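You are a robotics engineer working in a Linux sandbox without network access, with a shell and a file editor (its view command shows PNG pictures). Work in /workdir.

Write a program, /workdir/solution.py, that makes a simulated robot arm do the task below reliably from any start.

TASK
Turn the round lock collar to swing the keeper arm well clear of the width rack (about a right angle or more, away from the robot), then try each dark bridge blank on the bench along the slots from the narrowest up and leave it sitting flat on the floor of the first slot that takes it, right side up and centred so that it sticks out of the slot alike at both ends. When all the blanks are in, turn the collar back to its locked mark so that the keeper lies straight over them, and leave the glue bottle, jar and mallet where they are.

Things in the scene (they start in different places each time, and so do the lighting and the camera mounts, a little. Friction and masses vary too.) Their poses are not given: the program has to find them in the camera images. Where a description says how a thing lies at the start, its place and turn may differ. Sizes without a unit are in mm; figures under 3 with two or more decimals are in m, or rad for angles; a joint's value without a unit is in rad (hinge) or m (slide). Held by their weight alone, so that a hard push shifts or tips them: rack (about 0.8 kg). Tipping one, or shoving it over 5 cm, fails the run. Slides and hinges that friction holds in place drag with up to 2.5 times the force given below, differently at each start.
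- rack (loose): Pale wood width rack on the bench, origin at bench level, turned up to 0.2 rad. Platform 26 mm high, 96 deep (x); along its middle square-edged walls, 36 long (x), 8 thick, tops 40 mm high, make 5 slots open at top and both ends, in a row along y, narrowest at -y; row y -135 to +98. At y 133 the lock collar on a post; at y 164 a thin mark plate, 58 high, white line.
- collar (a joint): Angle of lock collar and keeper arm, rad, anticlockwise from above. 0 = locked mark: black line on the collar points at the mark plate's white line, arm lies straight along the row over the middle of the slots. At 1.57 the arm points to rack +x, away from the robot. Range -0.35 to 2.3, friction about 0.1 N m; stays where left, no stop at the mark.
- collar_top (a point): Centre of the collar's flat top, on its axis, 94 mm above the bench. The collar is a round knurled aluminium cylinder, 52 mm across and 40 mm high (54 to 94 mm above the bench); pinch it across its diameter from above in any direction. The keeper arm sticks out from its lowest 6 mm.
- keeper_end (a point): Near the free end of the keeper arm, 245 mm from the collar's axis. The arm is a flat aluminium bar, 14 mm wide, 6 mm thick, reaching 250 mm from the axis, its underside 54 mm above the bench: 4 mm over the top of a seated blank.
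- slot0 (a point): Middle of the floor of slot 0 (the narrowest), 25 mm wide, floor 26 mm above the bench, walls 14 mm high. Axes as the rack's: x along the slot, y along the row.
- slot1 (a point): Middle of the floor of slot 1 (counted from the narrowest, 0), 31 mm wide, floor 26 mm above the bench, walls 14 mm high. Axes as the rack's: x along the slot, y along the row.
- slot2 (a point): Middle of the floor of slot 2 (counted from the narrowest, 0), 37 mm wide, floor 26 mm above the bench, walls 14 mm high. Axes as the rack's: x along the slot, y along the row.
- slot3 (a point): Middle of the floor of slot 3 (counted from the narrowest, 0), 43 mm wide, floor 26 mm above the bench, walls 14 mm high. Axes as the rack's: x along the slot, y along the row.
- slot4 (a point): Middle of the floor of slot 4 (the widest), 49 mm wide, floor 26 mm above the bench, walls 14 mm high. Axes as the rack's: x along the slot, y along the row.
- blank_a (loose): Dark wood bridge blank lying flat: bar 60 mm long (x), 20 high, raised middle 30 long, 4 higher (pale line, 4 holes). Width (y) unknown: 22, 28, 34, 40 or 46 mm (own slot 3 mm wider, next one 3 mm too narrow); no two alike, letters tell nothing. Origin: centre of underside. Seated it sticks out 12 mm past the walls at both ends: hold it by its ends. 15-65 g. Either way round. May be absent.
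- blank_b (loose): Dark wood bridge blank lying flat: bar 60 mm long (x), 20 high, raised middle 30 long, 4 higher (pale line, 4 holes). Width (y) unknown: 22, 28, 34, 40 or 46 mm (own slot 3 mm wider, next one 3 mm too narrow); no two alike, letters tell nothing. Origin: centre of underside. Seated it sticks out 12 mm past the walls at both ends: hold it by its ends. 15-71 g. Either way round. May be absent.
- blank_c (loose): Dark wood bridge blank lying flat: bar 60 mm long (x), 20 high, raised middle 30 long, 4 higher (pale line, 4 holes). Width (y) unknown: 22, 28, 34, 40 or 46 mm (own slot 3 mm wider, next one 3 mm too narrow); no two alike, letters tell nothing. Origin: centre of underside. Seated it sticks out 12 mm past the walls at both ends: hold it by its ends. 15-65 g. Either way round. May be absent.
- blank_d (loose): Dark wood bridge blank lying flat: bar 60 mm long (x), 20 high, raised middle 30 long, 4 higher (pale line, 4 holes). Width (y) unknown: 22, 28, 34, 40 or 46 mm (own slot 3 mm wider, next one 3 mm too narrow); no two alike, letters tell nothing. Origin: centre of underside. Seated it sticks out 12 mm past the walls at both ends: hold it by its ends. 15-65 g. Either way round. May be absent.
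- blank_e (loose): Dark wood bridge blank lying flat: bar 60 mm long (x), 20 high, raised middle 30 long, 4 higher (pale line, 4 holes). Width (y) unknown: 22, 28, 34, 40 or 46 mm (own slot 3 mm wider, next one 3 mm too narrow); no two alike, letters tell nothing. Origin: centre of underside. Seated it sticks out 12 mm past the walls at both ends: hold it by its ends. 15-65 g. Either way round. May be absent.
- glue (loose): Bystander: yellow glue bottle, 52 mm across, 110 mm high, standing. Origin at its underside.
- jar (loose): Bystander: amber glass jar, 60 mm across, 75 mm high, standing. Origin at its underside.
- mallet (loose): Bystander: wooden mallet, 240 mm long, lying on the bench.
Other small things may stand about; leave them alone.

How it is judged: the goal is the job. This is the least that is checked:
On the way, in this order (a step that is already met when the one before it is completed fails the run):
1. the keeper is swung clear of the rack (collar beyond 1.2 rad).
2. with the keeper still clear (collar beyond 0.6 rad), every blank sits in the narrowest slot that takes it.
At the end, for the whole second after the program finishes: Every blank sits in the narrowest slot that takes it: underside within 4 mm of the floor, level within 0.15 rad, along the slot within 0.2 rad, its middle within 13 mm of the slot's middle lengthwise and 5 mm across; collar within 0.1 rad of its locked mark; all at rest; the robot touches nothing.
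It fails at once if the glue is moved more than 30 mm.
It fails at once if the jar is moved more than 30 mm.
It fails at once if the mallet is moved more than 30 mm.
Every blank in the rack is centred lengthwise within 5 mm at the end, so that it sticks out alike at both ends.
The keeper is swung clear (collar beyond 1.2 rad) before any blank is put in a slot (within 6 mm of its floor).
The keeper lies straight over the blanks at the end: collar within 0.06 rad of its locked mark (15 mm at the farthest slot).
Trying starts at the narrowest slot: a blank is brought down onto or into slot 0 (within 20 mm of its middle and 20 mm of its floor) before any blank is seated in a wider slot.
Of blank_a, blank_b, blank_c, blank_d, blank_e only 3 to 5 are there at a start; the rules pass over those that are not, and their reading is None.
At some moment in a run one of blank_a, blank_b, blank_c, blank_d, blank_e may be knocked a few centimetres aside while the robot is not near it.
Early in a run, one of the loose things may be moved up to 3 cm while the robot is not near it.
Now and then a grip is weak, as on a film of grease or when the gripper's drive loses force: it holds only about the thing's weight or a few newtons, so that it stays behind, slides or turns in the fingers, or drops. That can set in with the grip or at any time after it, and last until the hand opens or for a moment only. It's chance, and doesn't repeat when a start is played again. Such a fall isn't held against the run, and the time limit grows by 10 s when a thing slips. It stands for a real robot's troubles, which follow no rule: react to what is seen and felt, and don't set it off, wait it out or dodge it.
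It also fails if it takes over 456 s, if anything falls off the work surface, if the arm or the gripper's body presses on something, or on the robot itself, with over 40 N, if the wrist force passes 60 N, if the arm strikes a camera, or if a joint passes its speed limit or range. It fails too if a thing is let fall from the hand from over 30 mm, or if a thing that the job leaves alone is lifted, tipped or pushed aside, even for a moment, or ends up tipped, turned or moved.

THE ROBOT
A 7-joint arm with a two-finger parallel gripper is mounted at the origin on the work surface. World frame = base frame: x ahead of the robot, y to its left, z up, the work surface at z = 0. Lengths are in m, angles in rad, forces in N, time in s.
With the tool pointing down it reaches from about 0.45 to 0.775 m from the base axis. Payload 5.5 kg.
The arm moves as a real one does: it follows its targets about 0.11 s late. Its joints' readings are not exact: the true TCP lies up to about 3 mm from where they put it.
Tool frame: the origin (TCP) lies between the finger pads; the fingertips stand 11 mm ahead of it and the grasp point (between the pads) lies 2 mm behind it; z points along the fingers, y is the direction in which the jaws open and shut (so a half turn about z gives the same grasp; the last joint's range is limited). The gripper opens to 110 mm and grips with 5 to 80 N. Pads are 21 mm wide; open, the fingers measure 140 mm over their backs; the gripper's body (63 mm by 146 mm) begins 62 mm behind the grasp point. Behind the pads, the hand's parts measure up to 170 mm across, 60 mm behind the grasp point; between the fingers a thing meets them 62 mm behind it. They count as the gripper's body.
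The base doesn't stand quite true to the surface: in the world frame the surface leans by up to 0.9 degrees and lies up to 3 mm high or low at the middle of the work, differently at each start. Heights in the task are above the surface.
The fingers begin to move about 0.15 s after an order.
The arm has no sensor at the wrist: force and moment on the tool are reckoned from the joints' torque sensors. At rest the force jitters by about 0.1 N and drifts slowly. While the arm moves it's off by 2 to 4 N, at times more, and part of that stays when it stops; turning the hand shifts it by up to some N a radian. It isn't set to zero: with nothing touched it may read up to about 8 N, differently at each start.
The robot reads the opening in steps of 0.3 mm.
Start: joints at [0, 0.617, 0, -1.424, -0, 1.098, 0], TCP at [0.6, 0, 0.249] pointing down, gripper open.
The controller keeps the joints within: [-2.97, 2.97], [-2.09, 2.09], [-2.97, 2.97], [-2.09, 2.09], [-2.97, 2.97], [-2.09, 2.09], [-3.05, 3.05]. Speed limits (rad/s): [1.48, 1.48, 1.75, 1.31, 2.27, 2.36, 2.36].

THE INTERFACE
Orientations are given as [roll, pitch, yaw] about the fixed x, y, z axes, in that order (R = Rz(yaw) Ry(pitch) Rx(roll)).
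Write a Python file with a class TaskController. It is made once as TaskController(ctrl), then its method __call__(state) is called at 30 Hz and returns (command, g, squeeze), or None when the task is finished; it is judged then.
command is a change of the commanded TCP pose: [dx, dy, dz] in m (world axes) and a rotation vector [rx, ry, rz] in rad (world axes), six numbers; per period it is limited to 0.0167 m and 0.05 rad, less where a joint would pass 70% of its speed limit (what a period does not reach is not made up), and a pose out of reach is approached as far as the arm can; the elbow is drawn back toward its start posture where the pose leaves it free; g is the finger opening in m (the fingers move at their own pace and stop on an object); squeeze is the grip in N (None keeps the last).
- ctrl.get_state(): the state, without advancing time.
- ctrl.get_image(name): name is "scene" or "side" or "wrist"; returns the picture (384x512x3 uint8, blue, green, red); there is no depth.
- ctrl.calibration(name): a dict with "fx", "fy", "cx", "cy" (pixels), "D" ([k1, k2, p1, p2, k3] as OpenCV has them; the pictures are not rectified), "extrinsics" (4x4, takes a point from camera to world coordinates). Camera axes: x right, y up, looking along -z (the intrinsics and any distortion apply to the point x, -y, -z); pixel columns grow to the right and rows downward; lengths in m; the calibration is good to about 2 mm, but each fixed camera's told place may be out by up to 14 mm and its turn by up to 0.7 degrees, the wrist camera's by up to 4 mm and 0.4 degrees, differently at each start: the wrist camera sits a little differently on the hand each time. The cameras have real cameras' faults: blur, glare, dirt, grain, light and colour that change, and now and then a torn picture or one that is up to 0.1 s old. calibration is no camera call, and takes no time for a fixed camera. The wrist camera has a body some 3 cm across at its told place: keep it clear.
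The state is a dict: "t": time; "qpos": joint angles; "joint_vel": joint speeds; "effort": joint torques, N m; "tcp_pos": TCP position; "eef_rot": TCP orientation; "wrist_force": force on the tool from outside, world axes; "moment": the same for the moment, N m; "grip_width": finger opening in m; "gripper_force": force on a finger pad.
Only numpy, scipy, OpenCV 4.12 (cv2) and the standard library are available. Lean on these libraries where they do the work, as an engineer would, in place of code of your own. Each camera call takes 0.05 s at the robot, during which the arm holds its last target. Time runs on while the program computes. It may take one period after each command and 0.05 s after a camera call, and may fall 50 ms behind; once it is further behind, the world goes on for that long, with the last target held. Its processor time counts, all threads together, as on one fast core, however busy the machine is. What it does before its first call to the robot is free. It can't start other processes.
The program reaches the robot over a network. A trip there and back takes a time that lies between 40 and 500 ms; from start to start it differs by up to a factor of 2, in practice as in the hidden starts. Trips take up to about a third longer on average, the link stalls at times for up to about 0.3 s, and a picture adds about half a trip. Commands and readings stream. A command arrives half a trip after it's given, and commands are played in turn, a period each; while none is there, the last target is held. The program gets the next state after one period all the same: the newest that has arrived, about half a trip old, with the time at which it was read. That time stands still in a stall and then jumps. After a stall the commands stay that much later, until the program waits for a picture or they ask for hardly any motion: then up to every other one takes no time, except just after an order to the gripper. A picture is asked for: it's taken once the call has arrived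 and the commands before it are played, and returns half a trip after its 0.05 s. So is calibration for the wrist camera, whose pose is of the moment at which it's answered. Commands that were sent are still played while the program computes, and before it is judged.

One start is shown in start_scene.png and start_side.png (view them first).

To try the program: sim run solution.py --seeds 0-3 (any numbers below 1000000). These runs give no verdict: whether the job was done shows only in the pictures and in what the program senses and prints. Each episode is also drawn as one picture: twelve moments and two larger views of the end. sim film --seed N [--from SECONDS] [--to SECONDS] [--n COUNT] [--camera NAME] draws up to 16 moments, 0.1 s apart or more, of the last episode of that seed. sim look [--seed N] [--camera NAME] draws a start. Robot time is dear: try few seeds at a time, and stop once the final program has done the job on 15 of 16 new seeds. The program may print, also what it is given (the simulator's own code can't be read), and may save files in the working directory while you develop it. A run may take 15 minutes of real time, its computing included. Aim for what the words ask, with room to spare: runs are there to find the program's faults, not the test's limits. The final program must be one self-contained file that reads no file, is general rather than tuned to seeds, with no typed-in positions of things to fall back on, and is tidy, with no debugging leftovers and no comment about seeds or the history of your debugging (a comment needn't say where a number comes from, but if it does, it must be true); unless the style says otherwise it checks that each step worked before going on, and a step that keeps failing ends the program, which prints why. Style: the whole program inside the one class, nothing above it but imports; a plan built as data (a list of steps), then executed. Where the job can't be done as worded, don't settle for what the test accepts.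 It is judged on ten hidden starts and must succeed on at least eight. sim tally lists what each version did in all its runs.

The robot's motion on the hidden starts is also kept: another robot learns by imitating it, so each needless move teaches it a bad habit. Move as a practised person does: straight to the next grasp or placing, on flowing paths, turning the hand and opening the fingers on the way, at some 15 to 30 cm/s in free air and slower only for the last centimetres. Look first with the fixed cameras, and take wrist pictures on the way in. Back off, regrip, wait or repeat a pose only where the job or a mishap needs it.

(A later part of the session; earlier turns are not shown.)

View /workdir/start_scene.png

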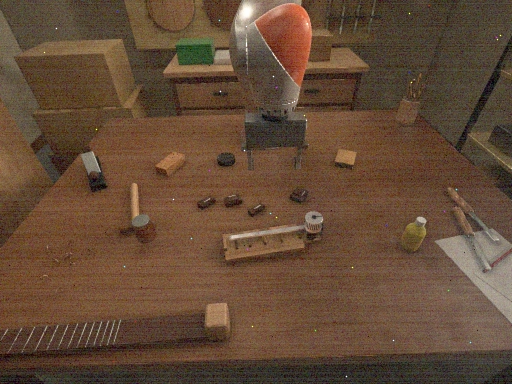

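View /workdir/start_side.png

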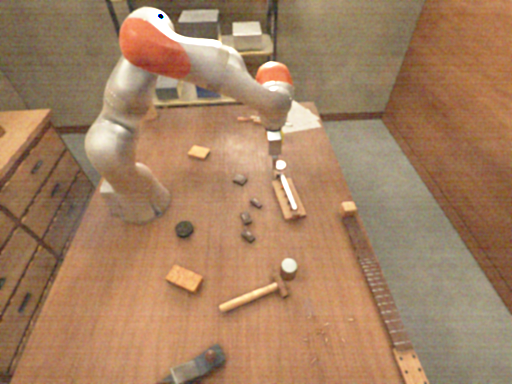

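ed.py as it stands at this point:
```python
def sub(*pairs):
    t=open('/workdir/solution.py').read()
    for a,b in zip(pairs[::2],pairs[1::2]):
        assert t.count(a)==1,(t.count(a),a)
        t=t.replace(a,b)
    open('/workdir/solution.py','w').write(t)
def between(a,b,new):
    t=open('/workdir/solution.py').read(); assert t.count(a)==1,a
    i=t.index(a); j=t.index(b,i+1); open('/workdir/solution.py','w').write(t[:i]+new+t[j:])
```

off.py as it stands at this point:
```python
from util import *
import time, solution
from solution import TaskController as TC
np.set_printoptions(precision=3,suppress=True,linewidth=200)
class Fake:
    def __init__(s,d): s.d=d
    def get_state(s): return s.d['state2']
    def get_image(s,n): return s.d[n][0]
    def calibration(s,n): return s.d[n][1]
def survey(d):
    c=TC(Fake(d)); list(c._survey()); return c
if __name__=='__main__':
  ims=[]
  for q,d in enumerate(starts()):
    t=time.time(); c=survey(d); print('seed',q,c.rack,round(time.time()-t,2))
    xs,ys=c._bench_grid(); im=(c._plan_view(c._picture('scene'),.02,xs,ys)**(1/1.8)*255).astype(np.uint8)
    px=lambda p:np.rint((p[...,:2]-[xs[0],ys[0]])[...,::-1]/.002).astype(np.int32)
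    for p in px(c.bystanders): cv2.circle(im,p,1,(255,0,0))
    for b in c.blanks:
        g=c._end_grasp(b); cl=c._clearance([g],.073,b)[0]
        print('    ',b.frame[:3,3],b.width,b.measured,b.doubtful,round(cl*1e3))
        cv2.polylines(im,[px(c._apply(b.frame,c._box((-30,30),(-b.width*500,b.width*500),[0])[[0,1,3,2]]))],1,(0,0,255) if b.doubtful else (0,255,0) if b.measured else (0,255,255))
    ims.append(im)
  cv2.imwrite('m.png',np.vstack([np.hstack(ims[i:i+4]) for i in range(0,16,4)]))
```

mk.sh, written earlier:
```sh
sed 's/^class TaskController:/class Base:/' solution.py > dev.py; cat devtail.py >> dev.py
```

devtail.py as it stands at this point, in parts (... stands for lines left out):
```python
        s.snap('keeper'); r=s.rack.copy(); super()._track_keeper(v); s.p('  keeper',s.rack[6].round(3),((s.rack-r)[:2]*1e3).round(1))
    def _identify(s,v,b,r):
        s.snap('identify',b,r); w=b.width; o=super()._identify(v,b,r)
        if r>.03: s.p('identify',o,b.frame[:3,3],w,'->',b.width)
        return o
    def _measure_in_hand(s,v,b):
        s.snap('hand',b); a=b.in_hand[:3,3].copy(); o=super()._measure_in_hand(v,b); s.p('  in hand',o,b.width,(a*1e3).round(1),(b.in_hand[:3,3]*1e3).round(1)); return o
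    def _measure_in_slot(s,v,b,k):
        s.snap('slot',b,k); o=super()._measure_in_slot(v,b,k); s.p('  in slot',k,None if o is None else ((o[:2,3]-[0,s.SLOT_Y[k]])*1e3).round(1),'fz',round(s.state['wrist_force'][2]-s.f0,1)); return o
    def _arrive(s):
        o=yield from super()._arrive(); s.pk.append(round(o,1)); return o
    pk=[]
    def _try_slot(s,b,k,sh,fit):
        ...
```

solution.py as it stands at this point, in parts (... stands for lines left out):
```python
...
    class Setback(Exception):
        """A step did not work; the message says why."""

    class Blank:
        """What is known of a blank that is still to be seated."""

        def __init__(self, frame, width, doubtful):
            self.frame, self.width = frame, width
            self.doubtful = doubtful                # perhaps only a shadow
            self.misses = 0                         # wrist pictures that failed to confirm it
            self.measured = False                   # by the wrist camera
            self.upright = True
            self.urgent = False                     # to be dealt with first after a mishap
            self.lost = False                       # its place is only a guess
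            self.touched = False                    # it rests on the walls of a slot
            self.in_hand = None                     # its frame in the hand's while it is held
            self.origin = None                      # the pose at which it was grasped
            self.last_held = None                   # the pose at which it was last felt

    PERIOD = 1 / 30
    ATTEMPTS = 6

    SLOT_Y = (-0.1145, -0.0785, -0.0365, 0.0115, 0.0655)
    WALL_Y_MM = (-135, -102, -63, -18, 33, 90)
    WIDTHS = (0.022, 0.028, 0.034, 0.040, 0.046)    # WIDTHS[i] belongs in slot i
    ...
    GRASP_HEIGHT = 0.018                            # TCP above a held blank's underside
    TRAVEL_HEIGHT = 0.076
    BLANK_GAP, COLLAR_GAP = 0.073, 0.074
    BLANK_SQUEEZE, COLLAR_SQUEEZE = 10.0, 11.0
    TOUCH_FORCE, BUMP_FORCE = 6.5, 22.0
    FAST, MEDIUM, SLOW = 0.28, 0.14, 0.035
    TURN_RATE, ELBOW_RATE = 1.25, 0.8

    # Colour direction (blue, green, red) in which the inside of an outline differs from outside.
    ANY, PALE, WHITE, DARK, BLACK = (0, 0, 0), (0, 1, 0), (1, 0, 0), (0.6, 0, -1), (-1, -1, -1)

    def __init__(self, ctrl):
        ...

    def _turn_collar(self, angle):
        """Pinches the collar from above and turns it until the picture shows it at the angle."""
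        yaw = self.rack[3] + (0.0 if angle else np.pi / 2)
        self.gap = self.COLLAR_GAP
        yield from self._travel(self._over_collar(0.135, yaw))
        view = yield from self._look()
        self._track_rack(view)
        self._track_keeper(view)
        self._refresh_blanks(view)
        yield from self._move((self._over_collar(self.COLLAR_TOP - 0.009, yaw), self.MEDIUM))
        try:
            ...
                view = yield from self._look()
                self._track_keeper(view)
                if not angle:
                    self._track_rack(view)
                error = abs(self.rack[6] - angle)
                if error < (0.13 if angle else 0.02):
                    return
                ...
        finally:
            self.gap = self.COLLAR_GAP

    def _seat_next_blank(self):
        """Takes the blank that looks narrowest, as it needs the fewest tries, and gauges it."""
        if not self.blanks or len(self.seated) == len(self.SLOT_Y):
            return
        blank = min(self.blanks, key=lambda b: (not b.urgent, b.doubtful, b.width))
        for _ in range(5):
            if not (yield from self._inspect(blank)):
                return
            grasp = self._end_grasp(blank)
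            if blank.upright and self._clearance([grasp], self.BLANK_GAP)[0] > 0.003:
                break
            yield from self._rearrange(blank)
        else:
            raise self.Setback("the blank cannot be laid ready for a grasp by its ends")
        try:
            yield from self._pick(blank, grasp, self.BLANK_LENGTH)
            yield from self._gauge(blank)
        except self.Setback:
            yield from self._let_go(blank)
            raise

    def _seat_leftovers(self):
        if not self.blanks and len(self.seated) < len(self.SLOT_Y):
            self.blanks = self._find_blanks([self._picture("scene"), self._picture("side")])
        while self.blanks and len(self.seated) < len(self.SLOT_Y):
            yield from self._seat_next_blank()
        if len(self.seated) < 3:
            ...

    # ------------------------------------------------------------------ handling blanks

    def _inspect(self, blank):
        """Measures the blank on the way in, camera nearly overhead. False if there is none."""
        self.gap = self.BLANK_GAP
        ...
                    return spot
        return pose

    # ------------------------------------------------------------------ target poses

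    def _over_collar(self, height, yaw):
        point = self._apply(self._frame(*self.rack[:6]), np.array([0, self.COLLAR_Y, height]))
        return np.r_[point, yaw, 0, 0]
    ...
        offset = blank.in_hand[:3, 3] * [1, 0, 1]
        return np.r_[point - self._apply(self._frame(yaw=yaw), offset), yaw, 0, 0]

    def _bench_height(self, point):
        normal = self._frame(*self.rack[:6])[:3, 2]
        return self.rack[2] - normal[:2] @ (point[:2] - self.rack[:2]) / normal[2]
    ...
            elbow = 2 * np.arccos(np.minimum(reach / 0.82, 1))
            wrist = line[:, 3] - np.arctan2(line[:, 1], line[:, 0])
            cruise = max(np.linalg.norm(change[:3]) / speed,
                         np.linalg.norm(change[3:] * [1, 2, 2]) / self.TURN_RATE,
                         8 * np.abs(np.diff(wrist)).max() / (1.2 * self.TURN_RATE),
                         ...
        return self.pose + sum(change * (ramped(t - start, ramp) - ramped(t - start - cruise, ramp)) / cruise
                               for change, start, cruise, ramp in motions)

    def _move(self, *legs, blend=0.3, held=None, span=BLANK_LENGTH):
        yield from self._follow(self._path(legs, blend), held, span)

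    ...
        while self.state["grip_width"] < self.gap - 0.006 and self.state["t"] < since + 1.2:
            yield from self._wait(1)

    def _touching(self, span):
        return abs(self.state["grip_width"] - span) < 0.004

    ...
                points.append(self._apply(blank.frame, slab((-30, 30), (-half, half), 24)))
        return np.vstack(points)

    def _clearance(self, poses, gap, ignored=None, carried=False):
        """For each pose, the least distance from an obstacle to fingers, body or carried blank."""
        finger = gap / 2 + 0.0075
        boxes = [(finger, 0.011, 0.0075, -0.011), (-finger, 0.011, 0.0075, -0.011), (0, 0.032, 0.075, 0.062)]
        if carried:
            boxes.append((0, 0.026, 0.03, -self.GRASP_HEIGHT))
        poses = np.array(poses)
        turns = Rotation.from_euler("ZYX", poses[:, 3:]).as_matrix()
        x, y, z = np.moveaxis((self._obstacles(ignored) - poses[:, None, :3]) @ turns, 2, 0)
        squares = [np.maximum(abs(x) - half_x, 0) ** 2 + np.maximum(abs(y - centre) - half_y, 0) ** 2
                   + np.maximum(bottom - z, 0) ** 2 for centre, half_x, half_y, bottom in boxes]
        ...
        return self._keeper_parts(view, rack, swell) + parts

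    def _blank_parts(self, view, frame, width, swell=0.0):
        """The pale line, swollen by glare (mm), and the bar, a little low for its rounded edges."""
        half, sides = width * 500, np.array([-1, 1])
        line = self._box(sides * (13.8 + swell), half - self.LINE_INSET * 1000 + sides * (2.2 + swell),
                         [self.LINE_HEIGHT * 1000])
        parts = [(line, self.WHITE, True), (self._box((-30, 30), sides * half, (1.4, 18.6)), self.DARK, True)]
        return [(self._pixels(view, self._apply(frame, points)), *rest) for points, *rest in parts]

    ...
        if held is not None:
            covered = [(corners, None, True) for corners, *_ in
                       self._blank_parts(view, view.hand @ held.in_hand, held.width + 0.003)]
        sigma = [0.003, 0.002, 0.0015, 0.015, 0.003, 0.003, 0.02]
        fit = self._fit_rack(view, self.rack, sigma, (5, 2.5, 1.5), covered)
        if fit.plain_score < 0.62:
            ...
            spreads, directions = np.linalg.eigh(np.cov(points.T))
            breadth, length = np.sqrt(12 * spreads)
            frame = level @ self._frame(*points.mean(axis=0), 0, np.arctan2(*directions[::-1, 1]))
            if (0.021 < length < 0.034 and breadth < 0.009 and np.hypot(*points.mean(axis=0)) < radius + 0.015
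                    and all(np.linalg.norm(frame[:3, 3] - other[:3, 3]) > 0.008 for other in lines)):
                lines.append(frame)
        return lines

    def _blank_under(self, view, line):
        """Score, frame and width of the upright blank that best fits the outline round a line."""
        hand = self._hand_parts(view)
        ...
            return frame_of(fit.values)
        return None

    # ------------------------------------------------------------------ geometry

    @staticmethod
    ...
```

```bash
cd /workdir; python3 - <<'E'
from ed import *
between('    class Blank:','    PERIOD = 1','''    class Blank:
        """What is known of a blank that is still to be seated."""

        def __init__(self, frame, width, doubtful):
            self.frame, self.width = frame, width   # the pale line lies on the frame's +y side
            self.lift = 0.0                         # height of its underside above the bench
            self.upright = True
            self.doubtful = doubtful                # perhaps only a shadow
            self.misses = 0                         # wrist pictures that failed to confirm it
            self.scores = None                      # per width and side, from wrist pictures
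            self.eye = None                         # where the camera was for the last of them
            self.snags = np.zeros(5)                # per width: failures to enter that width's slot
            self.refused = set()                    # slots that did not take it
            self.urgent = False                     # to be dealt with first, after a mishap
            self.lost = False                       # its place is only a guess
            self.in_hand = None                     # its frame in the hand's, while it is held
            self.span = None                        # its size between the pads
            self.last_held = None                   # the pose at which it was last felt

''')
sub('10.0, 11.0','14.0, 11.0','TOUCH_FORCE, BUMP_FORCE = 6.5, 22.0','TOUCH_FORCE, BUMP_FORCE = 5.5, 35.0',
'    TURN_RATE,','    PATIENCE = 1.8                                  # s; longer than the slowest round trip\n    TURN_RATE,',
'''        yaw = self.rack[3] + (0.0 if angle else np.pi / 2)
''','''        yaw = self.rack[3] + self.rack[6]           # so that the keeper lies across the picture
''',
'''        self._track_rack(view)
        self._track_keeper(view)
        self._refresh''','''        self._track_rack(view)
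        self._track_keeper(view)
        self._refresh''',
'ANY, PALE, WHITE, DARK, BLACK = (0, 0, 0), (0, 1, 0), (1, 0, 0), (0.6, 0, -1), (-1, -1, -1)','ANY, PALE, WHITE, BLACK = (0, 0, 0), (0, 1, 0), (1, 0, 0), (-1, -1, -1)',
'(1.4, 18.6)), self.DARK, True)]','(0, 20)), None, True)]',
'and the bar, a little low for its rounded edges','and the bar',
'sigma = [0.003, 0.002, 0.0015, 0.015, 0.003, 0.003, 0.02]','tilt = 0.0005 if held is None else 0.0015   # pictures of the collar end tell little of it\n        sigma = [0.003, 0.002, 0.0015, 0.015, tilt, tilt, 0.02]',
)
between('    def _seat_next_blank','    def _seat_leftovers','''    def _seat_next_blank(self):
        """Takes the blank that looks narrowest, as it needs the fewest tries, and gauges it."""
        if not self.blanks or not self._free_slots():
            return
        blank = min(self.blanks, key=lambda b: (not b.urgent, b.doubtful, b.width))
        try:
            for _ in range(6):
                if not (yield from self._inspect(blank)):
                    return
                grasp = self._grasp_pose(blank)
                level = min(abs(blank.lift - height) for height in (0, self.FLOOR, self.WALL_TOP)) < 0.003
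                if blank.upright and level and self._clearance([grasp], self.BLANK_GAP, blank)[0] > 0.002:
                    yield from self._pick(blank, grasp, self.BLANK_LENGTH)
                    yield from self._gauge(blank)
                    return
                yield from self._rearrange(blank)
            raise self.Setback("the blank cannot be laid ready for a grasp by its ends")
        except self.Setback:
            yield from self._let_go(blank)
            raise

''')
sub('''        if not self.blanks and len(self.seated) < len(self.SLOT_Y):''','''        if not self.blanks and self._free_slots():''',
'while self.blanks and len(self.seated) < len(self.SLOT_Y):','while self.blanks and self._free_slots():')
between('    def _inspect','    # ------------------------------------------------------------------ target poses','''    def _free_slots(self):
        return [slot for slot in range(len(self.SLOT_Y)) if slot not in self.seated]

    def _inspect(self, blank):
        """Measures the blank on the way in. False if it proves to be no blank."""
        self.gap = self.BLANK_GAP
        for _ in range(3):
            yield from self._travel(self._viewpoint(blank))
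            radius = 0.13 if blank.lost else 0.065
            for attempt in range(2):
                view = yield from self._look()
                found = self._identify(view, blank, radius)
                found = found or (attempt and not blank.doubtful and self._identify_toppled(view, blank, radius))
                if found:
                    break
            else:
                return (yield from self._search_again(blank))
            self._refresh_blanks(view)
            blank.lost, was_lost = False, blank.lost
            if was_lost and blank.upright and blank.lift:
                yield from self._measure_lift(view, blank)
            offset = self._viewpoint(blank) - self.pose
            if np.linalg.norm(offset[:2]) < 0.032 and abs(offset[3]) < 0.7:
                break
        return True

    def _search_again(self, blank):
        self.blanks.remove(blank)
        if blank.doubtful:
            self.dismissed.append(blank.frame[:2, 3])
            return False
        yield from self._move((self.pose + [0, 0, 0.1, 0, 0, 0], self.FAST))
        view = yield from self._look()
        self.blanks = self._find_blanks([self._picture("scene"), self._picture("side")], view)
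        self._refresh_blanks(view)
        raise self.Setback("the blank is not where it was seen")

    def _measure_lift(self, view, blank):
        """Height of a blank that has dropped on the rack, from a second sight of its line."""
        def sight():
            point = self._apply(self._line_of(blank.frame, blank.width), np.array([0, 0, self.LINE_HEIGHT]))
            return point[:2], (blank.eye - point)[:2] / (blank.eye - point)[2]

        first, first_slope = sight()
        yield from self._move((self.pose - np.r_[0.05 * self._frame(*self.rack[:6])[:3, 0], 0, 0, 0], self.MEDIUM))
        view = yield from self._look()
        if self._identify(view, blank, 0.03):
            second, second_slope = sight()
            spread = first_slope - second_slope
            blank.lift += np.clip(spread @ (second - first) / (spread @ spread), -blank.lift, 0.02)
            self._identify(view, blank, 0.03)

    def _pick(self, blank, grasp, span, spare=BLANK_GAP - BLANK_LENGTH):
        self.gap = span + spare
        above = grasp + [0, 0, 0.035, 0, 0, 0]
        if np.abs(grasp[3:] - self.pose[3:]).max() > 0.4:
            above[2] = max(above[2], self.pose[2])
        yield from self._move((above, self.FAST), (grasp, self.MEDIUM))
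        yield from self._grip(span, self.BLANK_SQUEEZE)
        to_hand = np.linalg.inv(self._frame(*grasp))
        blank.in_hand, blank.eye = to_hand @ blank.frame, self._apply(to_hand, blank.eye)
        blank.span, blank.last_held = span, grasp

    def _gauge(self, blank):
        """Tries the held blank on the free slots, narrowest first, and leaves it where it goes in."""
        slots = [slot for slot in self._free_slots() if slot not in blank.refused] or self._free_slots()
        yield from self._travel(self._over_slot(blank, slots[0], self.TRAVEL_HEIGHT - self.GRASP_HEIGHT), held=blank)
        yield from self._sight_slot(blank)
        for slot in slots:
            should_fit = blank.width <= self.WIDTHS[slot]
            for shift in (0.0, 0.0017, -0.0017) if should_fit else (self._sidestep(blank, slot),):
                if (yield from self._try_slot(blank, slot, shift, should_fit)):
                    yield from self._seat(blank, slot, shift)
                    return
            if should_fit:
                blank.snags[slot] += 1
                raise self.Setback(f"the blank looks narrow enough but catches on slot {slot}")
            blank.refused.add(slot)
        raise self.Setback("no free slot takes the blank")

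    def _sidestep(self, blank, slot):
        """Shift that keeps a much too wide blank off a seated neighbour while it spans the slot."""
        overhang = (blank.width - self.WIDTHS[slot] - self.SLOT_PLAY) / 2
        return max(0.0, overhang - 0.005) * ((slot - 1 in self.seated) - (slot + 1 in self.seated))

    def _sight_slot(self, blank):
        """Measures the held blank and the rack in one picture, so that their errors cancel."""
        for _ in range(2):
            view = yield from self._look()
            self._feel(blank)
            if self._measure_in_hand(view, blank):
                self._track_rack(view, blank)
                return
        raise self.Setback("the blank has shifted in the fingers")

    def _try_slot(self, blank, slot, shift, should_fit):
        """Lowers the blank just into the slot's mouth. False if it comes to rest on the walls.

        The depth is bounded because the force is known only a round trip late; the light grip
        lets the blank slide the rest.
        """
        def at(height):
            return self._over_slot(blank, slot, height, shift)

        legs = [(at(self.WALL_TOP + 0.005), self.MEDIUM)]
        if self.pose[2] < legs[0][0][2]:            # it rests on the last slot tried
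            y = self._apply(np.linalg.inv(self._frame(*self.rack[:6])), self.pose[:3])[1]
            in_the_way = any(y < self.SLOT_Y[other] < self.SLOT_Y[slot] for other in self.seated)
            clear = at(self.WALL_TOP + (0.02 if in_the_way else 0.009))
            legs = [(np.r_[self.pose[:2], clear[2:]], self.MEDIUM), (clear, self.MEDIUM)]
        for depth in [0.003] if should_fit else [0.0012, 0.003, 0.005]:
            yield from self._move(*legs, (at(self.WALL_TOP - depth), self.SLOW), blend=0.14, held=blank)
            legs = []
            yield from self._arrive()
            self._feel(blank)
            if self.state["wrist_force"][2] - self.rest_force[2] > self.TOUCH_FORCE:
                blank.in_hand[2, 3] += depth
                return False
        if not should_fit:
            raise self.Setback(f"the blank looks too wide for slot {slot} but is not felt to rest on it")
        return True

    def _seat(self, blank, slot, shift):
        yield from self._move((self._over_slot(blank, slot, self.FLOOR, shift), self.SLOW))
        yield from self._wait(2)
        self.gap = self.BLANK_GAP
        blank.last_held = self.pose
        for _ in range(2):
            view = yield from self._look()
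            frame = self._measure_in_slot(view, blank, slot)
            if frame is not None:
                self.seated[slot] = frame
                self.blanks.remove(blank)
                return
        raise self.Setback(f"the blank does not sit properly in slot {slot}")

    def _let_go(self, blank):
        """After a mishap: lays the blank on the bench if it is still held, and opens the hand."""
        blank.urgent = True
        if blank.in_hand is not None and self.gap < blank.span:
            yield from self._arrive()
            try:
                self._feel(blank, firmly=False)
                yield from self._lay_down(blank, self._free_spot(blank))
            except self.Setback:
                yield from self._arrive()
        if blank.in_hand is not None:
            self._release(blank, blank.last_held)
            blank.lost = True
        self.gap = max(self.gap, self.BLANK_GAP)

    def _lay_down(self, blank, pose):
        yield from self._travel(pose + [0, 0, 0.015, 0, 0, 0], (pose, self.SLOW), held=blank, firmly=False)
        yield from self._wait(2)
        self._release(blank, pose)
        yield from self._await_open()

    def _release(self, blank, pose):
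        """Opens the hand and notes the blank as lying under the pose."""
        frame = self._frame(*pose) @ blank.in_hand
        spot = frame[:2, 3]
        blank.lift, blank.in_hand = self._likely_lift(spot), None
        blank.frame = self._frame(*spot, self._bench_height(spot) + blank.lift, np.arctan2(frame[1, 0], frame[0, 0]))
        self.gap = blank.span + 0.02

    def _rearrange(self, blank):
        """Moves a cramped or badly lying blank to a free spot, or rolls a toppled one there."""
        spare = self.BLANK_GAP - self.BLANK_LENGTH + (0 if blank.upright else 0.012)
        roll = np.array([0, 0, 0.003, 0, np.pi / 4, 0])
        start = self._grasp_pose(blank) + roll
        end = start - [0, 0, 0, 0, np.pi / 2, 0]
        sideways = abs(start[3] - np.arctan2(start[1], start[0]) - np.pi / 2) < 0.5
        if not blank.upright and not blank.lift and sideways and self._clearance([start, end], 0.09, blank).min() > 0.012:
            yield from self._pick(blank, start, self.BLANK_LENGTH, spare)
            raised = np.array([0, 0, 0.025, 0, 0, 0])
            yield from self._move((start + raised, self.MEDIUM), (end + raised, self.MEDIUM), (end, self.SLOW),
                                  blend=0.15, held=blank)
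            self._release(blank, end)
            blank.lost = True
            yield from self._await_open()
            yield from self._move((end + 2 * raised, self.MEDIUM))
            return
        options = [(self._grasp_pose(blank, across) + [0, 0, rise + 0.006 * abs(pitch), 0, pitch, 0],
                    blank.width if across else self.BLANK_LENGTH)
                   for rise in (0, 0.006) for pitch in (0, 0.35, -0.35) for across in (False, True)
                   if blank.upright or not across]
        grasp, span = max(options, key=lambda o: min(0.006, self._clearance([o[0]], o[1] + spare, blank)[0]))
        if self._clearance([grasp], span + spare, blank)[0] < 0.001:
            blank.doubtful = True                   # the others go first and may make room
            raise self.Setback("there is no room to grasp the blank")
        yield from self._pick(blank, grasp, span, spare)
        yield from self._lay_down(blank, self._free_spot(blank))

    def _free_spot(self, blank):
        """The nearest pose that sets the held blank on the bench with room all round.

        A toppled blank gets more room, and is pointed at the robot so that it can be rolled.
        """
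        others = self._obstacles(blank)
        room = np.where(others[:, 2] > 0.07, *((0.11, 0.062) if blank.upright else (0.16, 0.08)))
        offsets = np.array(list(itertools.product(np.arange(-0.4, 0.41, 0.02), repeat=2)))
        spots = self.pose[:2] + offsets[np.argsort(np.hypot(*offsets.T))]
        spots = spots[(abs(np.hypot(*spots.T) - 0.55) < 0.105) & (abs(spots[:, 1]) < 0.36)]
        spot = max(spots, key=lambda spot: min(0, (np.hypot(*(others[:, :2] - spot).T) - room).min()))
        yaw = self.pose[3] if blank.upright else np.arctan2(spot[1], spot[0]) + np.pi / 2
        pose = np.r_[spot, 0, yaw, self.pose[4:]]
        pose[2] = self._bench_height(spot) + max(0.015, 0.001 - (self._frame(*pose) @ blank.in_hand)[2, 3])
        return pose

''')
sub('''    def _over_collar(''','''    def _grasp_pose(self, blank, across=False):
        """Hand pose on the blank, of the two equivalent yaws the one that needs less turning."""
        spot = blank.frame[:2, 3]
        yaw = np.arctan2(blank.frame[1, 0], blank.frame[0, 0]) + (0 if across else np.pi / 2)
        azimuth = np.arctan2(spot[1], spot[0])
        onward = (self.rack[3] if blank.upright else azimuth) + np.pi / 2
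        yaws = [one for one in yaw + np.pi * np.arange(-2, 3) if abs(one - azimuth) < 2.85]
        yaw = min(yaws, key=lambda one: abs(one - self.pose[3]) + 1.1 * abs(one - onward))
        return np.r_[spot, blank.frame[2, 3] + self.GRASP_HEIGHT, yaw, 0, 0]

    def _viewpoint(self, blank):
        """A pose on the way to the grasp from which the camera looks nearly straight down on it."""
        pose = self._grasp_pose(blank)
        pose[:2] -= 0.04 * np.array([np.cos(pose[3]), np.sin(pose[3])])
        pose[2] = blank.frame[2, 3] + self.TRAVEL_HEIGHT + 0.03 * blank.lost
        while self._clearance([pose], self.BLANK_GAP)[0] < 0.012:
            pose[2] += 0.01
        return pose

    def _over_collar(''',
'''    def _bench_height(self, point):''','''    def _likely_lift(self, spot):
        """A blank that lies over the rack is somewhere between its floor and its wall tops."""
        x, y, _ = self._apply(np.linalg.inv(self._frame(*self.rack[:6])), np.r_[spot, 0])
        return (self.FLOOR + self.WALL_TOP) / 2 if abs(x) < 0.055 and -0.142 < y < 0.105 else 0.0

    def _bench_height(self, point):''')
between('    def _move(self','    def _touching','''    def _move(self, *legs, blend=0.3, held=None):
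        yield from self._follow(self._path(legs, blend), held)

    def _follow(self, path, held=None, firmly=True):
        """Follows the path, watching for collisions and for the loss of a held blank."""
        for pose in path:
            yield self._command(pose)
            if np.linalg.norm(self.state["wrist_force"] - self.rest_force) > self.BUMP_FORCE:
                for pose in self._path([(self._measured_pose() + [0, 0, 0.02, 0, 0, 0], self.FAST)], 0):
                    yield self._command(pose)
                yield from self._arrive()
                raise self.Setback("the hand ran into something")
            if held is not None:
                self._feel(held, firmly)

    def _travel(self, goal, *last_legs, held=None, firmly=True):
        """Goes to the goal by the lowest, straightest and roundest route that has room."""
        if held is None:
            yield from self._await_open()
        detour = self._apply(self._frame(*self.rack[:6]), np.array([-0.115, self.COLLAR_Y - 0.03, 0]))
        routes = [(0, None), (0.015, None), (0, detour), (0.035, None), (0.06, None), (0.09, None)]
        for (rise, via), blend in itertools.product(routes, (0.36, 0.24, 0.12)):
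            height = self._bench_height(goal) + self.TRAVEL_HEIGHT + rise
            near = np.abs((goal - self.pose) * [1, 1, 0, 0.05, 0.05, 0.05]).max() < 0.012 and held is not None
            corners = [np.r_[self.pose[:2], height, self.pose[3:]]] if height > self.pose[2] + 0.004 else []
            if via is not None:
                corners.append(np.r_[via[:2], height, (self.pose[3:] + goal[3:]) / 2])
            if height > goal[2] + 0.004:
                corners.append(np.r_[goal[:2], height, goal[3:]])
            legs = [(pose, self.FAST) for pose in ([] if near and not rise else corners) + [goal]]
            path = self._path(legs, blend)[::2]
            astray = [np.abs((path - end) * [1, 1, 0, 0.05, 0.05, 0.05]).max(axis=1) > 0.002 for end in (self.pose, goal)]
            path = path[astray[0] & astray[1]]
            if not len(path) or self._clearance(path, held.span if held else self.gap, held).min() > 0.007:
                break
        yield from self._follow(self._path([*legs, *last_legs], blend), held, firmly)

    def _arrive(self):
        """Waits until the readings show the arm at its target."""
        since = self.state["t"]
        while (np.linalg.norm(self.state["tcp_pos"] - self.pose[:3]) > 0.0004
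               and self.state["t"] < since + self.PATIENCE):
            yield from self._wait(1)
        yield from self._wait(1)

    def _grip(self, span, squeeze):
        """Closes on something of that size. A grip that stays weak is opened and made again."""
        for _ in range(3):
            opened, self.gap, self.squeeze = self.gap, span - 0.015, squeeze
            since, firm, weak = self.state["t"], 0, 0
            while weak < 10 and self.state["t"] < since + self.PATIENCE:
                yield from self._wait(1)
                firm = firm + 1 if self._holding(span) else 0
                weak += self._touching(span) and not firm
                if firm == 2:
                    return
            self.gap = opened
            if not weak:
                raise self.Setback("the fingers did not close on what was expected")
            yield from self._await_open()
        raise self.Setback("the grip stays weak")

    def _await_open(self):
        since = self.state["t"]
        while self.state["grip_width"] < self.gap - 0.004 and self.state["t"] < since + self.PATIENCE:
            yield from self._wait(1)

    def _feel(self, blank, firmly=True):
        if not self._touching(blank.span):
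            raise self.Setback("the blank has slipped out of the fingers")
        blank.last_held = self._measured_pose()
        if firmly and not self._holding(blank.span):
            raise self.Setback("the grip has gone weak")

''')
between('    def _clearance','        poses = np.array(poses)','''    def _clearance(self, poses, gap, blank=None):
        """For each pose, the least distance from an obstacle other than the blank to hand or load."""
        finger = gap / 2 + 0.0075
        # Boxes open at the top, as (middle in y, half size in x, half size in y, bottom).
        boxes = [(finger, 0.011, 0.0075, -0.011), (-finger, 0.011, 0.0075, -0.011),
                 (0, 0.032, 0.075, 0.062), (0, 0.085, 0.075, 0.11)]
        if blank is not None and blank.in_hand is not None:
            boxes.append((0, 0.03, 0.03, -self.GRASP_HEIGHT))
''')
sub('self._obstacles(ignored) - poses','self._obstacles(blank) - poses')
between('    def _blank_under','    # ------------------------------------------------------------------ geometry','''    def _line_of(self, frame, width):
        """The frame at a blank's underside that lies straight below its pale line."""
        return frame @ self._frame(y=width / 2 - self.LINE_INSET)

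    def _fit_line(self, view, place, sigma, reaches):
        """Fits the pale line alone; place(parameters) gives its frame."""
        hand = self._hand_parts(view)

        def model(values):
            return hand + self._blank_parts(view, place(values[:-1]), 2 * self.LINE_INSET, values[-1])[:1]

        fit = self._fit(view, model, np.zeros(len(sigma) + 1), [*sigma, 0.7], reaches)
        return fit.values[:-1], fit.support.sum() / (len(fit.support) + 1)

    def _width_scores(self, view, line):
        """How well each width explains the picture, with the line on the blank's +y or -y side.

        Just inside a long edge the colour should be that of the blank's top, just outside it should
        not (bench and shadows are redder), and there should be a sharp step between the two.
        """
        cell, top, bottom = 0.0005, 0.0186, 0.0014  # heights of the rounded long edges
        xs, ys = np.linspace(-0.026, 0.026, 53), cell * np.arange(-100, 101)
        stripe = self._pixels(view, self._apply(line, self._box((-16, 16), (-3, 3), [self.LINE_HEIGHT * 1000])))
        visible = self._visible(view, [*self._hand_parts(view), (stripe, None, True)])
        colour = {z: np.log(self._plan_view(view, z, xs, ys, line) + 0.004) for z in (top, bottom)}
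        seen = {z: self._plan_view(view, z, xs, ys, line, visible) for z in (top, bottom)}
        beside_line = (abs(xs) > 0.0175)[:, None] & (abs(ys) < 0.005) & (seen[top] > 0.5)
        scores = np.zeros((len(self.WIDTHS), 2))
        if beside_line.sum() < 20:
            return scores
        wood = np.median(colour[top][beside_line], axis=0)

        def saturated(redder, brighter):
            return 1 - 1 / (1 + redder ** 2 + brighter ** 2)

        def foreign(z, j, way):
            columns = j + way * np.arange(3, 10)
            change, weight = colour[z][:, columns] - wood, seen[z][:, columns]
            unlike = saturated(np.maximum(change[..., 2] - change[..., 0], 0) / 0.12, change.mean(axis=2) / 0.8)
            return ((unlike - 0.5) * weight).sum() / (weight.sum() + 10)

        def step(z, j):
            bands = [colour[z][:, j + k:j + k + 4].mean(axis=1) for k in (-8, -4, 1, 5)]
            change = cv2.blur((bands[2] - bands[1] - (bands[3] - bands[0]) / 3)[None], (7, 1))[0]
            sharp = saturated((change[:, 2] - change[:, 0]) / 0.1, change.mean(axis=1) / 0.2)
            weight = seen[z][:, j - 3] * seen[z][:, j + 3]
            return 0.4 + ((sharp - 0.4) * weight).sum() / (weight.sum() + 5)

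        eye_y = self._apply(np.linalg.inv(line), view.camera[:3, 3])[1]
        for (i, width), (k, side) in itertools.product(enumerate(self.WIDTHS), enumerate((1, -1))):
            for y, outward in ((side * self.LINE_INSET, side), (side * (self.LINE_INSET - width), -side)):
                z, j = bottom if outward * (eye_y - y) > 0 else top, 100 + round(y / cell)
                scores[i, k] += (foreign(z, j, outward) - foreign(top, j, -outward)) * 2 / 3
                scores[i, k] += max(step(z, j + slack) for slack in (-1, 0, 1)) * 4 / 3
        return scores

    def _settle_width(self, blank, line, scores):
        """Picks the blank's width and gives its frame. No two are alike; doubt favours the narrower."""
        handicap = 0.05 * np.arange(len(self.WIDTHS)) + 0.3 * blank.snags ** 2
        handicap[[*self.seated, *blank.refused]] += 1.5
        i, k = np.unravel_index((scores - handicap[:, None]).argmax(), scores.shape)
        blank.width, blank.scores = self.WIDTHS[i], scores[:, ::-1] if k else scores
        return line @ self._frame(yaw=k * np.pi) @ self._frame(y=self.LINE_INSET - blank.width / 2)

    def _is_another(self, spot, blank):
        """Whether what lies at the spot is rather one of the other known blanks."""
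        own = np.hypot(*(spot - blank.frame[:2, 3]))
        return any(other is not blank and np.hypot(*(spot - other.frame[:2, 3])) < min(0.035, own)
                   for other in self.blanks)

    def _identify(self, view, blank, radius):
        """Updates a blank from its pale line in a wrist picture. False if none is within the radius."""
        rack, eye = self._frame(*self.rack[:6]), view.camera[:3, 3]
        up = np.array([0, 0, self.LINE_HEIGHT])
        seated = [self._pixels(view, self._apply(rack @ self._line_of(frame, self.WIDTHS[slot]), up))
                  for slot, frame in self.seated.items()]
        spot = blank.frame[:2, 3]
        found = []
        for line in self._pale_lines(view, self._frame(*spot, self._bench_height(spot) + blank.lift), radius):
            point = self._apply(line, up)
            if self._is_another(point[:2], blank) or any(np.hypot(*(self._pixels(view, point) - pixel)) < 9 for pixel in seated):
                continue
            lift = self._likely_lift(point[:2]) if blank.lost else blank.lift
            line[:3, 3] += (eye - point) * (lift - blank.lift) / (eye - point)[2]
            values, support = self._fit_line(view, lambda v: line @ self._frame(*v[:2], 0, v[2]), [0.001, 0.001, 0.03], (2.5, 2))
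            line = line @ self._frame(*values[:2], 0, values[2])
            scores = self._width_scores(view, line)
            if support > 0.4 and scores.max() > 1.1:
                found.append((scores.max() - 10 * np.hypot(*(point[:2] - spot)), line, scores, lift))
        if not found:
            return False
        _, line, scores, blank.lift = max(found, key=lambda one: one[0])
        blank.frame, blank.eye = self._settle_width(blank, line, scores), eye
        blank.upright, blank.doubtful = True, False
        return True

    def _identify_toppled(self, view, blank, radius):
        """Looks for the blank as a dark grey bar without a line. False if there is none."""
        spot, cell = blank.frame[:2, 3], 0.002
        axis = cell * np.arange(-int(radius / cell) - 36, int(radius / cell) + 37)
        xs, ys = spot[0] + axis, spot[1] + axis
        rack = self._frame(*self.rack[:6])
        covered = self._hand_parts(view) + self._keeper_parts(view, self.rack)
        for slot, frame in self.seated.items():
            covered += self._blank_parts(view, rack @ frame, self.WIDTHS[slot] + 0.004)
        seen = self._plan_view(view, 0.02, xs, ys, image=self._visible(view, covered))
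        redness = np.log(self._plan_view(view, 0.02, xs, ys) + 0.004) @ np.float32([-1, 0, 1])
        grey = np.clip((np.median(redness[seen > 0]) - redness) / 0.25, 0.15, 1)
        layer = np.clip(self._darkness(view, xs, ys), 0, 0.35) * grey * seen
        dark = cv2.GaussianBlur(layer, (0, 0), 5)[36:-36, 36:-36]
        found = []
        for i, j in np.argwhere((dark == ndimage.maximum_filter(dark, 25)) & (dark > 0.08)):
            here = np.array([xs[i + 36], ys[j + 36]])
            if not self._is_another(here, blank) and np.hypot(*(self.bystanders[:, :2] - here).T).min() > 0.025:
                likeness, yaw, _, offset = self._match_silhouette([view], [layer[i:i + 73, j:j + 73]], here)
                found.append((likeness, yaw, *here + offset))
        likeness, yaw, *spot = max(found, default=(0, 0, 0, 0))
        if likeness < 0.72:
            return False
        blank.lift, blank.upright, blank.eye = self._likely_lift(np.array(spot)), False, view.camera[:3, 3]
        spot += (blank.eye[:2] - spot) * blank.lift / (blank.eye[2] - 0.02)
        blank.frame = self._frame(*spot, self._bench_height(spot) + blank.lift, yaw)
        return True

    def _refresh_blanks(self, view):
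        """Measures blanks that only the fixed cameras have seen, and weeds out mere shadows."""
        bottle = self._pixels(view, self._disc(26, [0, 100]) + [*self.bottle, 0])
        visible = self._visible(view, [*self._hand_parts(view), *self._rack_parts(view, self.rack), (bottle, None, True)])
        axis = np.linspace(-0.025, 0.025, 9)
        for blank in [blank for blank in self.blanks if blank.scores is None and blank.upright]:
            in_view = self._plan_view(view, self.LINE_HEIGHT, axis, axis, blank.frame, visible).mean()
            if in_view > 0.75 and not self._identify(view, blank, 0.02) and blank.doubtful and in_view > 0.9:
                blank.misses += 1
                if blank.misses == 2:
                    self.blanks.remove(blank)
                    self.dismissed.append(blank.frame[:2, 3])

    def _measure_in_hand(self, view, blank):
        """Refines the held blank's place and width. False if it has shifted since the grasp.

        The line must lie on the ray along which it was seen before the grasp; this second, slanting
        sight tells where.
        """
        line = self._line_of(blank.in_hand, blank.width)
        ray = blank.eye - self._apply(line, np.array([0, 0, self.LINE_HEIGHT]))
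        yaw = -np.sign(line[0, 1]) * np.pi / 2

        def place(values):
            rise, along, across, turn = values
            return self._frame(line[0, 3] + rise * ray[0] / ray[2] + across, along, line[2, 3] + rise, yaw + turn)

        values, support = self._fit_line(view, lambda v: view.hand @ place(v), [0.0015, 0.0005, 0.0001, 0.005], (5, 2.5, 1.5))
        if support < 0.55 or abs(values[0]) > 0.0055:
            return False
        scores = blank.scores + 0.5 * self._width_scores(view, view.hand @ place(values))
        blank.in_hand = self._settle_width(blank, place(values), scores)
        return True

    def _measure_in_slot(self, view, blank, slot):
        """The blank's frame in the rack's if it sits centred on the slot's floor, else None."""
        rack = self._frame(*self.rack[:6])
        flip = np.pi * ((np.linalg.inv(rack) @ view.hand @ blank.in_hand)[0, 0] < 0)

        def place(values):
            return self._frame(values[0], self.SLOT_Y[slot] + values[1], self.FLOOR, values[2] + flip)

        values, support = self._fit_line(view, lambda v: rack @ self._line_of(place(v), self.WIDTHS[slot]),
                                         [0.002, 0.0015, 0.03], (5, 2.5, 1.5))
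        return place(values) if support > 0.55 and (abs(values) < [0.003, 0.0032, 0.1]).all() else None

''')
sub('0.021 < length < 0.034 and breadth < 0.009','0.022 < length < 0.037 and breadth < 0.0095')
E
python3 - <<'E'
t=open('/workdir/devtail.py').read()
t=t.replace("o=yield from super()._arrive(); s.pk.append(round(o,1)); return o","yield from super()._arrive(); s.pk.append(round(s.state['wrist_force'][2]-s.rest_force[2],1))")
t=t.replace("w,'->',b.width)","w,'->',b.width,round(b.lift,4),s.mg(b))").replace("(b.in_hand[:3,3]*1e3).round(1)); return o","(b.in_hand[:3,3]*1e3).round(1),s.mg(b)); return o")
t+='''    def mg(s,b): return None if b.scores is None else (round(float(b.scores.max()),2),round(float(np.diff(np.sort(b.scores.ravel())[-2:])[0]),2))
    def _identify_toppled(s,v,b,r):
        s.snap('toppled',b,r); o=super()._identify_toppled(v,b,r); s.p('toppled',o,b.frame[:3,3],b.lift); return o
    def _rearrange(s,b):
        s.p('rearrange',b.upright,b.lift,s._clearance([s._grasp_pose(b)],.073,b)); yield from super()._rearrange(b)
'''
open('/workdir/devtail.py','w').write(t)
E
sed -i 's/_end_grasp/_grasp_pose/; s/b.measured/(b.scores is not None)/g' off.py; OMP_NUM_THREADS=1 python3 off.py | awk '/seed/{printf "\n%s: ",$2;next}{printf "%s%s%s ",$(NF-3)*1000,($(NF-2)=="True"?"m":""),($(NF-1)=="True"?"?":"")}'; mkdir -p r2; mv data/run_* r2;  sh mk.sh; sim run dev.py --seeds 0-2
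```

```text

0: 34m 46m 40 22m 28m 
1: 40 22m 28m 40m 34m 
2: 34 22 34m 28 28m 
3: 22 40 46m 22 34m 
4: 22 46 34 34m 28m 
5: 22 34 40m 34m 22m 22? 
6: 34 28 34 
7: 22 22 22 40 22? 
8: 40 28 34 
9: 34 28 46 28 
10: 46m 40m 28m 
11: 28 46m 34 22m 40 
12: 22m 46m 34 40m 
13: 22 34 46m 
14: 34 40 22m 
15: 28m 34m 22m seed 0: ran (56.5 s, 1.07 s of it while the program computed)
  peaks (forces smoothed over 0.04 s; joint_speed as a share of its limit): {'wrist_N': 8.29, 'joint_speed': 0.56}
  printed:
      4.0   rack d [ 0.  -0.5  0.3  4.7 -0.2  0.3 -0.8] abs [2.  3.1 6.4] 0.73
      4.0   keeper -0.057 [ 0.  -0.6]
      7.6   keeper 1.679 [-0.2 -0.4]
     10.6 identify True [0.4932 0.205  0.0044] 0.022 -> 0.022 0.0 (2.64, 0.87)
     14.4   in hand True 0.022 [  0.   0. -18.] [  0.1   0.2 -17.6] (3.68, 0.91)
     14.4   rack d [ 0.5  0.4  1.3 -4.9 -0.2  0.5  0. ] abs [3.3 2.9 6.8] 0.83
     15.4   try 0 0.0 True True [1.0]
     16.6   in slot 0 [-0.7  0.6] fz 1.3
     18.6 identify True [ 0.5626 -0.131   0.0032] 0.028 -> 0.028 0.0 (2.49, 0.99)
     21.5   in hand True 0.028 [  0.   0. -18.] [ -0.2   0.2 -19. ] (3.19, 0.99)
     21.5   rack d [-0.2  0.2 -0.2  2.2  0.1  0.8  0. ] abs [3.  3.  7.7] 0.84
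     22.4   try 1 0.0 True True [-0.5]
     23.7   in slot 1 [-0.6  0.4] fz -0.1
     26.4 identify True [0.4326 0.0603 0.0047] 0.034 -> 0.034 0.0 (2.73, 0.93)
     30.1   in hand True 0.034 [  0.   0. -18.] [ -0.1   0.4 -18.7] (3.53, 0.99)
     30.1   rack d [-0.2 -0.4 -0.2 -0.5 -0.3  0.1  0. ] abs [2.9 2.7 7.8] 0.81
     31.1   try 2 0.0 True True [1.0]
     32.3   in slot 2 [-0.6  0.2] fz 1.6
     34.8 identify True [ 0.4768 -0.3615  0.0009] 0.04 -> 0.04 0.0 (2.48, 0.83)
     38.3   in hand True 0.04 [ -0.   0. -18.] [ -0.1   0.2 -18.2] (3.13, 0.85)
     38.3   rack d [-0.9  0.8  0.7 -5.2  0.2  0.3  1.6] abs [3.6 2.9 8.1] 0.73
     39.3   try 3 0.0 True True [1.4]
     40.5   in slot 3 [-0.6  0.4] fz 1.2
     42.9 identify True [ 0.4531 -0.0862  0.0039] 0.046 -> 0.046 0.0 (2.24, 0.76)
     46.5   in hand True 0.046 [  0.   0. -18.] [ -0.4   0.2 -19.7] (2.8, 0.75)
     46.5   rack d [-0.3  0.6  0.6  1.   0.1 -0.6  0.3] abs [4.2 3.1 7.5] 0.68
     47.3   try 4 0.0 True True [1.0]
     48.5   in slot 4 [-0.8  1.3] fz 1.3
     49.7   rack d [-1.4  0.9  0.9 -3.6  0.   0.1  3.8] abs [5.1 3.1 7.6] 0.73
     49.7   keeper 1.686 [ 0.2 -0.2]
     53.4   keeper 0.007 [ 0.8 -0.6]
     53.4   rack d [ 0.6  0.6  0.9 -0.5 -0.   0.1 -0.4] abs [6.  3.  7.7] 0.74
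    done: slots [0, 1, 2, 3, 4] filled, collar at 0.006 rad
    saved data/run_1799222938.25.pk
seed 1: ran (67.35 s, 1.12 s of it while the program computed)
  peaks (forces smoothed over 0.04 s; joint_speed as a share of its limit): {'wrist_N': 22.94, 'joint_speed': 0.56}
  printed:
      4.6   rack d [-0.5  0.4 -1.   5.6 -0.2  0.4 -2.6] abs [-1.1  7.8 -2.2] 0.74
      4.6   keeper 0.187 [-0.4  0. ]
      8.2   keeper 1.68 [ 0.8 -0.4]
     11.2 identify True [ 0.4921 -0.0033  0.0002] 0.022 -> 0.022 0.0 (2.83, 1.15)
     14.6   in hand True 0.022 [  0.   0. -18.] [  0.1  -0.3 -17.6] (4.11, 1.5)
     14.6   rack d [-0.4  0.3  0.3 -2.   0.2  1.1  0. ] abs [-0.8  8.  -1. ] 0.84
     15.7   try 0 0.0 True True [-0.1]
     16.9   in slot 0 [-0.1 -0.1] fz 1.0
     19.5 identify True [ 0.5218 -0.3329  0.0011] 0.028 -> 0.028 0.0 (2.74, 0.89)
     23.1   in hand True 0.028 [ -0.   0. -18.] [ -0.1  -0.4 -18.4] (3.83, 1.15)
     23.1   rack d [-0.1  0.1 -0.5 -2.1  0.5  0.6  0. ] abs [-1.3  8.5 -0.4] 0.85
     24.1   try 1 0.0 True True [-0.9]
     25.4   in slot 1 [0.3 0.1] fz 0.2
     28.2 identify True [ 0.5458 -0.1613 -0.0001] 0.034 -> 0.034 0.0 (2.69, 0.83)
     32.1   in hand True 0.034 [  0.   0. -18.] [  0.   -0.1 -17.5] (3.72, 1.18)
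     32.1   rack d [-0.3  0.1 -0.1 -1.1  0.   0.1  0. ] abs [-1.4  8.5 -0.3] 0.84
     33.0   try 2 0.0 True True [2.0]
     34.3   in slot 2 [ 0.5 -0.6] fz 1.9
     37.2 identify True [ 0.5065  0.3754 -0.0009] 0.04 -> 0.04 0.0 (2.18, 0.8)
     41.2   in hand True 0.04 [ -0.   0. -18.] [  0.1  -0.2 -16.6] (3.22, 0.98)
     41.2   rack d [-0.9  0.1  1.3 -5.5  2.2  0.2  0.5] abs [-0.1 10.7 -0.1] 0.78
     42.2   try 3 0.0 True True [0.7]
     43.6   in slot 3 [0.  0.6] fz 0.9
     45.8 identify True [0.4608 0.1102 0.0017] 0.046 -> 0.046 0.0 (1.91, 0.72)
     49.6   in hand False 0.046 [  0.   0. -18.] [  0.   0. -18.] (1.91, 0.72)
     50.3   in hand False 0.046 [  0.   0. -18.] [  0.   0. -18.] (1.91, 0.72)
    52.3 s, seat blank 5: the blank has shifted in the fingers
     53.6 identify True [0.5066 0.1055 0.0012] 0.046 -> 0.046 0.0 (2.29, 0.99)
     56.7   in hand True 0.046 [ -0.  -0. -18.] [ -0.   -0.3 -18.8] (3.24, 1.2)
     56.7   rack d [-0.6 -0.   0.2 -0.2 -0.1 -0.2  2. ] abs [ 0.2 10.6 -0.3] 0.65
     57.6   try 4 0.0 True True [1.3]
     58.9   in slot 4 [-0.4  0.5] fz 0.5
     60.3   rack d [-0.7  0.7  0.4 -0.4 -0.   0.   1.3] abs [ 0.6 10.6 -0.2] 0.73
     60.3   keeper 1.684 [-0.1 -0.1]
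     64.0   keeper 0.013 [-0.  -0.3]
     64.0   rack d [  3.7   0.9   2.2  17.6  -0.1   0.1 -21.6] abs [ 2.8 10.5 -0.1] 0.76
    done: slots [0, 1, 2, 3, 4] filled, collar at -0.009 rad
    saved data/run_1799222959.97.pk
seed 2: ran (80.67 s, 1.03 s of it while the program computed)
  peaks (forces smoothed over 0.04 s; joint_speed as a share of its limit): {'wrist_N': 24.07, 'joint_speed': 0.56}
  printed:
      5.0   rack d [-1.5  0.2 -1.5  5.1 -0.1  0.1 -1.4] abs [ 1.  -0.8  5.4] 0.74
      5.0   keeper 0.027 [-0.3 -0.2]
      8.8   keeper 1.677 [ 0.9 -1. ]
     11.9 identify True [0.4966 0.1774 0.0012] 0.022 -> 0.022 0.0 (1.74, 0.08)
    16.2 s, seat blank 1: the grip has gone weak
     17.6 identify True [0.5378 0.0917 0.0008] 0.022 -> 0.022 0.0 (1.26, 0.03)
     20.8   in hand True 0.022 [ -0.  -0. -18.] [ -0.   -0.1 -18.2] (2.34, 0.61)
     20.8   rack d [ 1.7  1.6 -0.3  0.5  0.1 -0.2  0. ] abs [ 0.7 -0.7  5.2] 0.78
     21.8   try 0 0.0 True True [1.8]
     23.2   in slot 0 [0.2 0.3] fz 2.3
     25.7 identify True [0.4268 0.236  0.0011] 0.028 -> 0.028 0.0 (1.26, 0.48)
     29.7   in hand True 0.028 [ -0.  -0. -18.] [  0.2  -0.  -16.7] (1.87, 0.45)
     29.7   rack d [-0.3  0.4  0.3 -0.8 -0.1  1.7  0. ] abs [ 1.  -0.9  6.9] 0.79
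     30.9   try 1 0.0 True True [0.5]
     32.4   in slot 1 [ 0.3 -0.2] fz 0.6
     34.6 identify True [ 0.5516 -0.1099 -0.0005] 0.034 -> 0.034 0.0 (1.65, 0.5)
     38.0   in hand True 0.034 [ -0.   0. -18.] [  0.    0.1 -17.9] (2.1, 0.46)
     38.0   rack d [-0.5 -0.3  0.8  0.  -0.3 -0.8  0. ] abs [ 1.8 -1.1  6.1] 0.81
     39.0   try 2 0.0 True True [0.3]
     40.3   in slot 2 [ 0. -0.] fz -0.8
     43.2 identify False [ 0.448  -0.296   0.0002] 0.04 -> 0.04 0.0 None
     43.8 identify False [ 0.448  -0.296   0.0002] 0.04 -> 0.04 0.0 None
     43.8 toppled True [ 0.432 -0.308 -0.001] 0.0
     43.8 rearrange False 0.0 [0.0618]
    49.2 s, seat blank 4: the grip has gone weak
     51.2 identify False [ 0.4385 -0.2986 -0.0009] 0.04 -> 0.04 0.0 None
     52.1 identify False [ 0.4385 -0.2986 -0.0009] 0.04 -> 0.04 0.0 None
     52.1 toppled True [ 0.4305 -0.3126 -0.001 ] 0.0
     52.1 rearrange False 0.0 [0.0632]
     56.5 identify True [ 0.415  -0.3068 -0.001 ] 0.04 -> 0.04 0.0 (1.87, 0.61)
     60.7   in hand True 0.04 [ -0.   0. -18.] [ -0.1  -0.1 -20.4] (2.7, 0.77)
     60.7   rack d [-0.4 -0.1  0.1 -1.5  0.1 -0.5 11.6] abs [ 1.9 -1.   5.6] 0.72
     61.6   try 3 0.0 True True [0.8]
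     63.0   in slot 3 [0.1 0.4] fz 1.1
     65.5 identify True [ 0.4461 -0.0351  0.0009] 0.046 -> 0.046 0.0 (1.34, 0.29)
     69.3   in hand True 0.046 [ -0.  -0. -18.] [ -0.4  -0.1 -19.5] (2.1, 0.53)
     69.3   rack d [ -0.1   0.    0.7   6.2  -0.2   0.2 -20.2] abs [ 2.6 -1.2  5.8] 0.68
     70.3   try 4 0.0 True True [1.2]
     71.6   in slot 4 [-0.1  0.8] fz 1.9
     73.0   rack d [-1.5  1.   1.4 -6.9  0.   0.1  5.5] abs [ 4.  -1.2  5.9] 0.69
     73.0   keeper 1.677 [ 0.  -0.4]
     77.0   keeper 0.001 [ 0.4 -0.8]
     77.0   rack d [ 1.1  0.1 -0.4  8.8 -0.  -0.  -9.8] abs [ 3.5 -1.2  5.9] 0.72
    done: slots [0, 1, 2, 3, 4] filled, collar at -0.009 rad
    saved data/run_1799222976.15.pk
seed 0 drawn, picture: /workdir/pics/film_41_0.png
seed 1 drawn, picture: /workdir/pics/film_41_1.png
seed 2 drawn, picture: /workdir/pics/film_41_2.png
3 run
```

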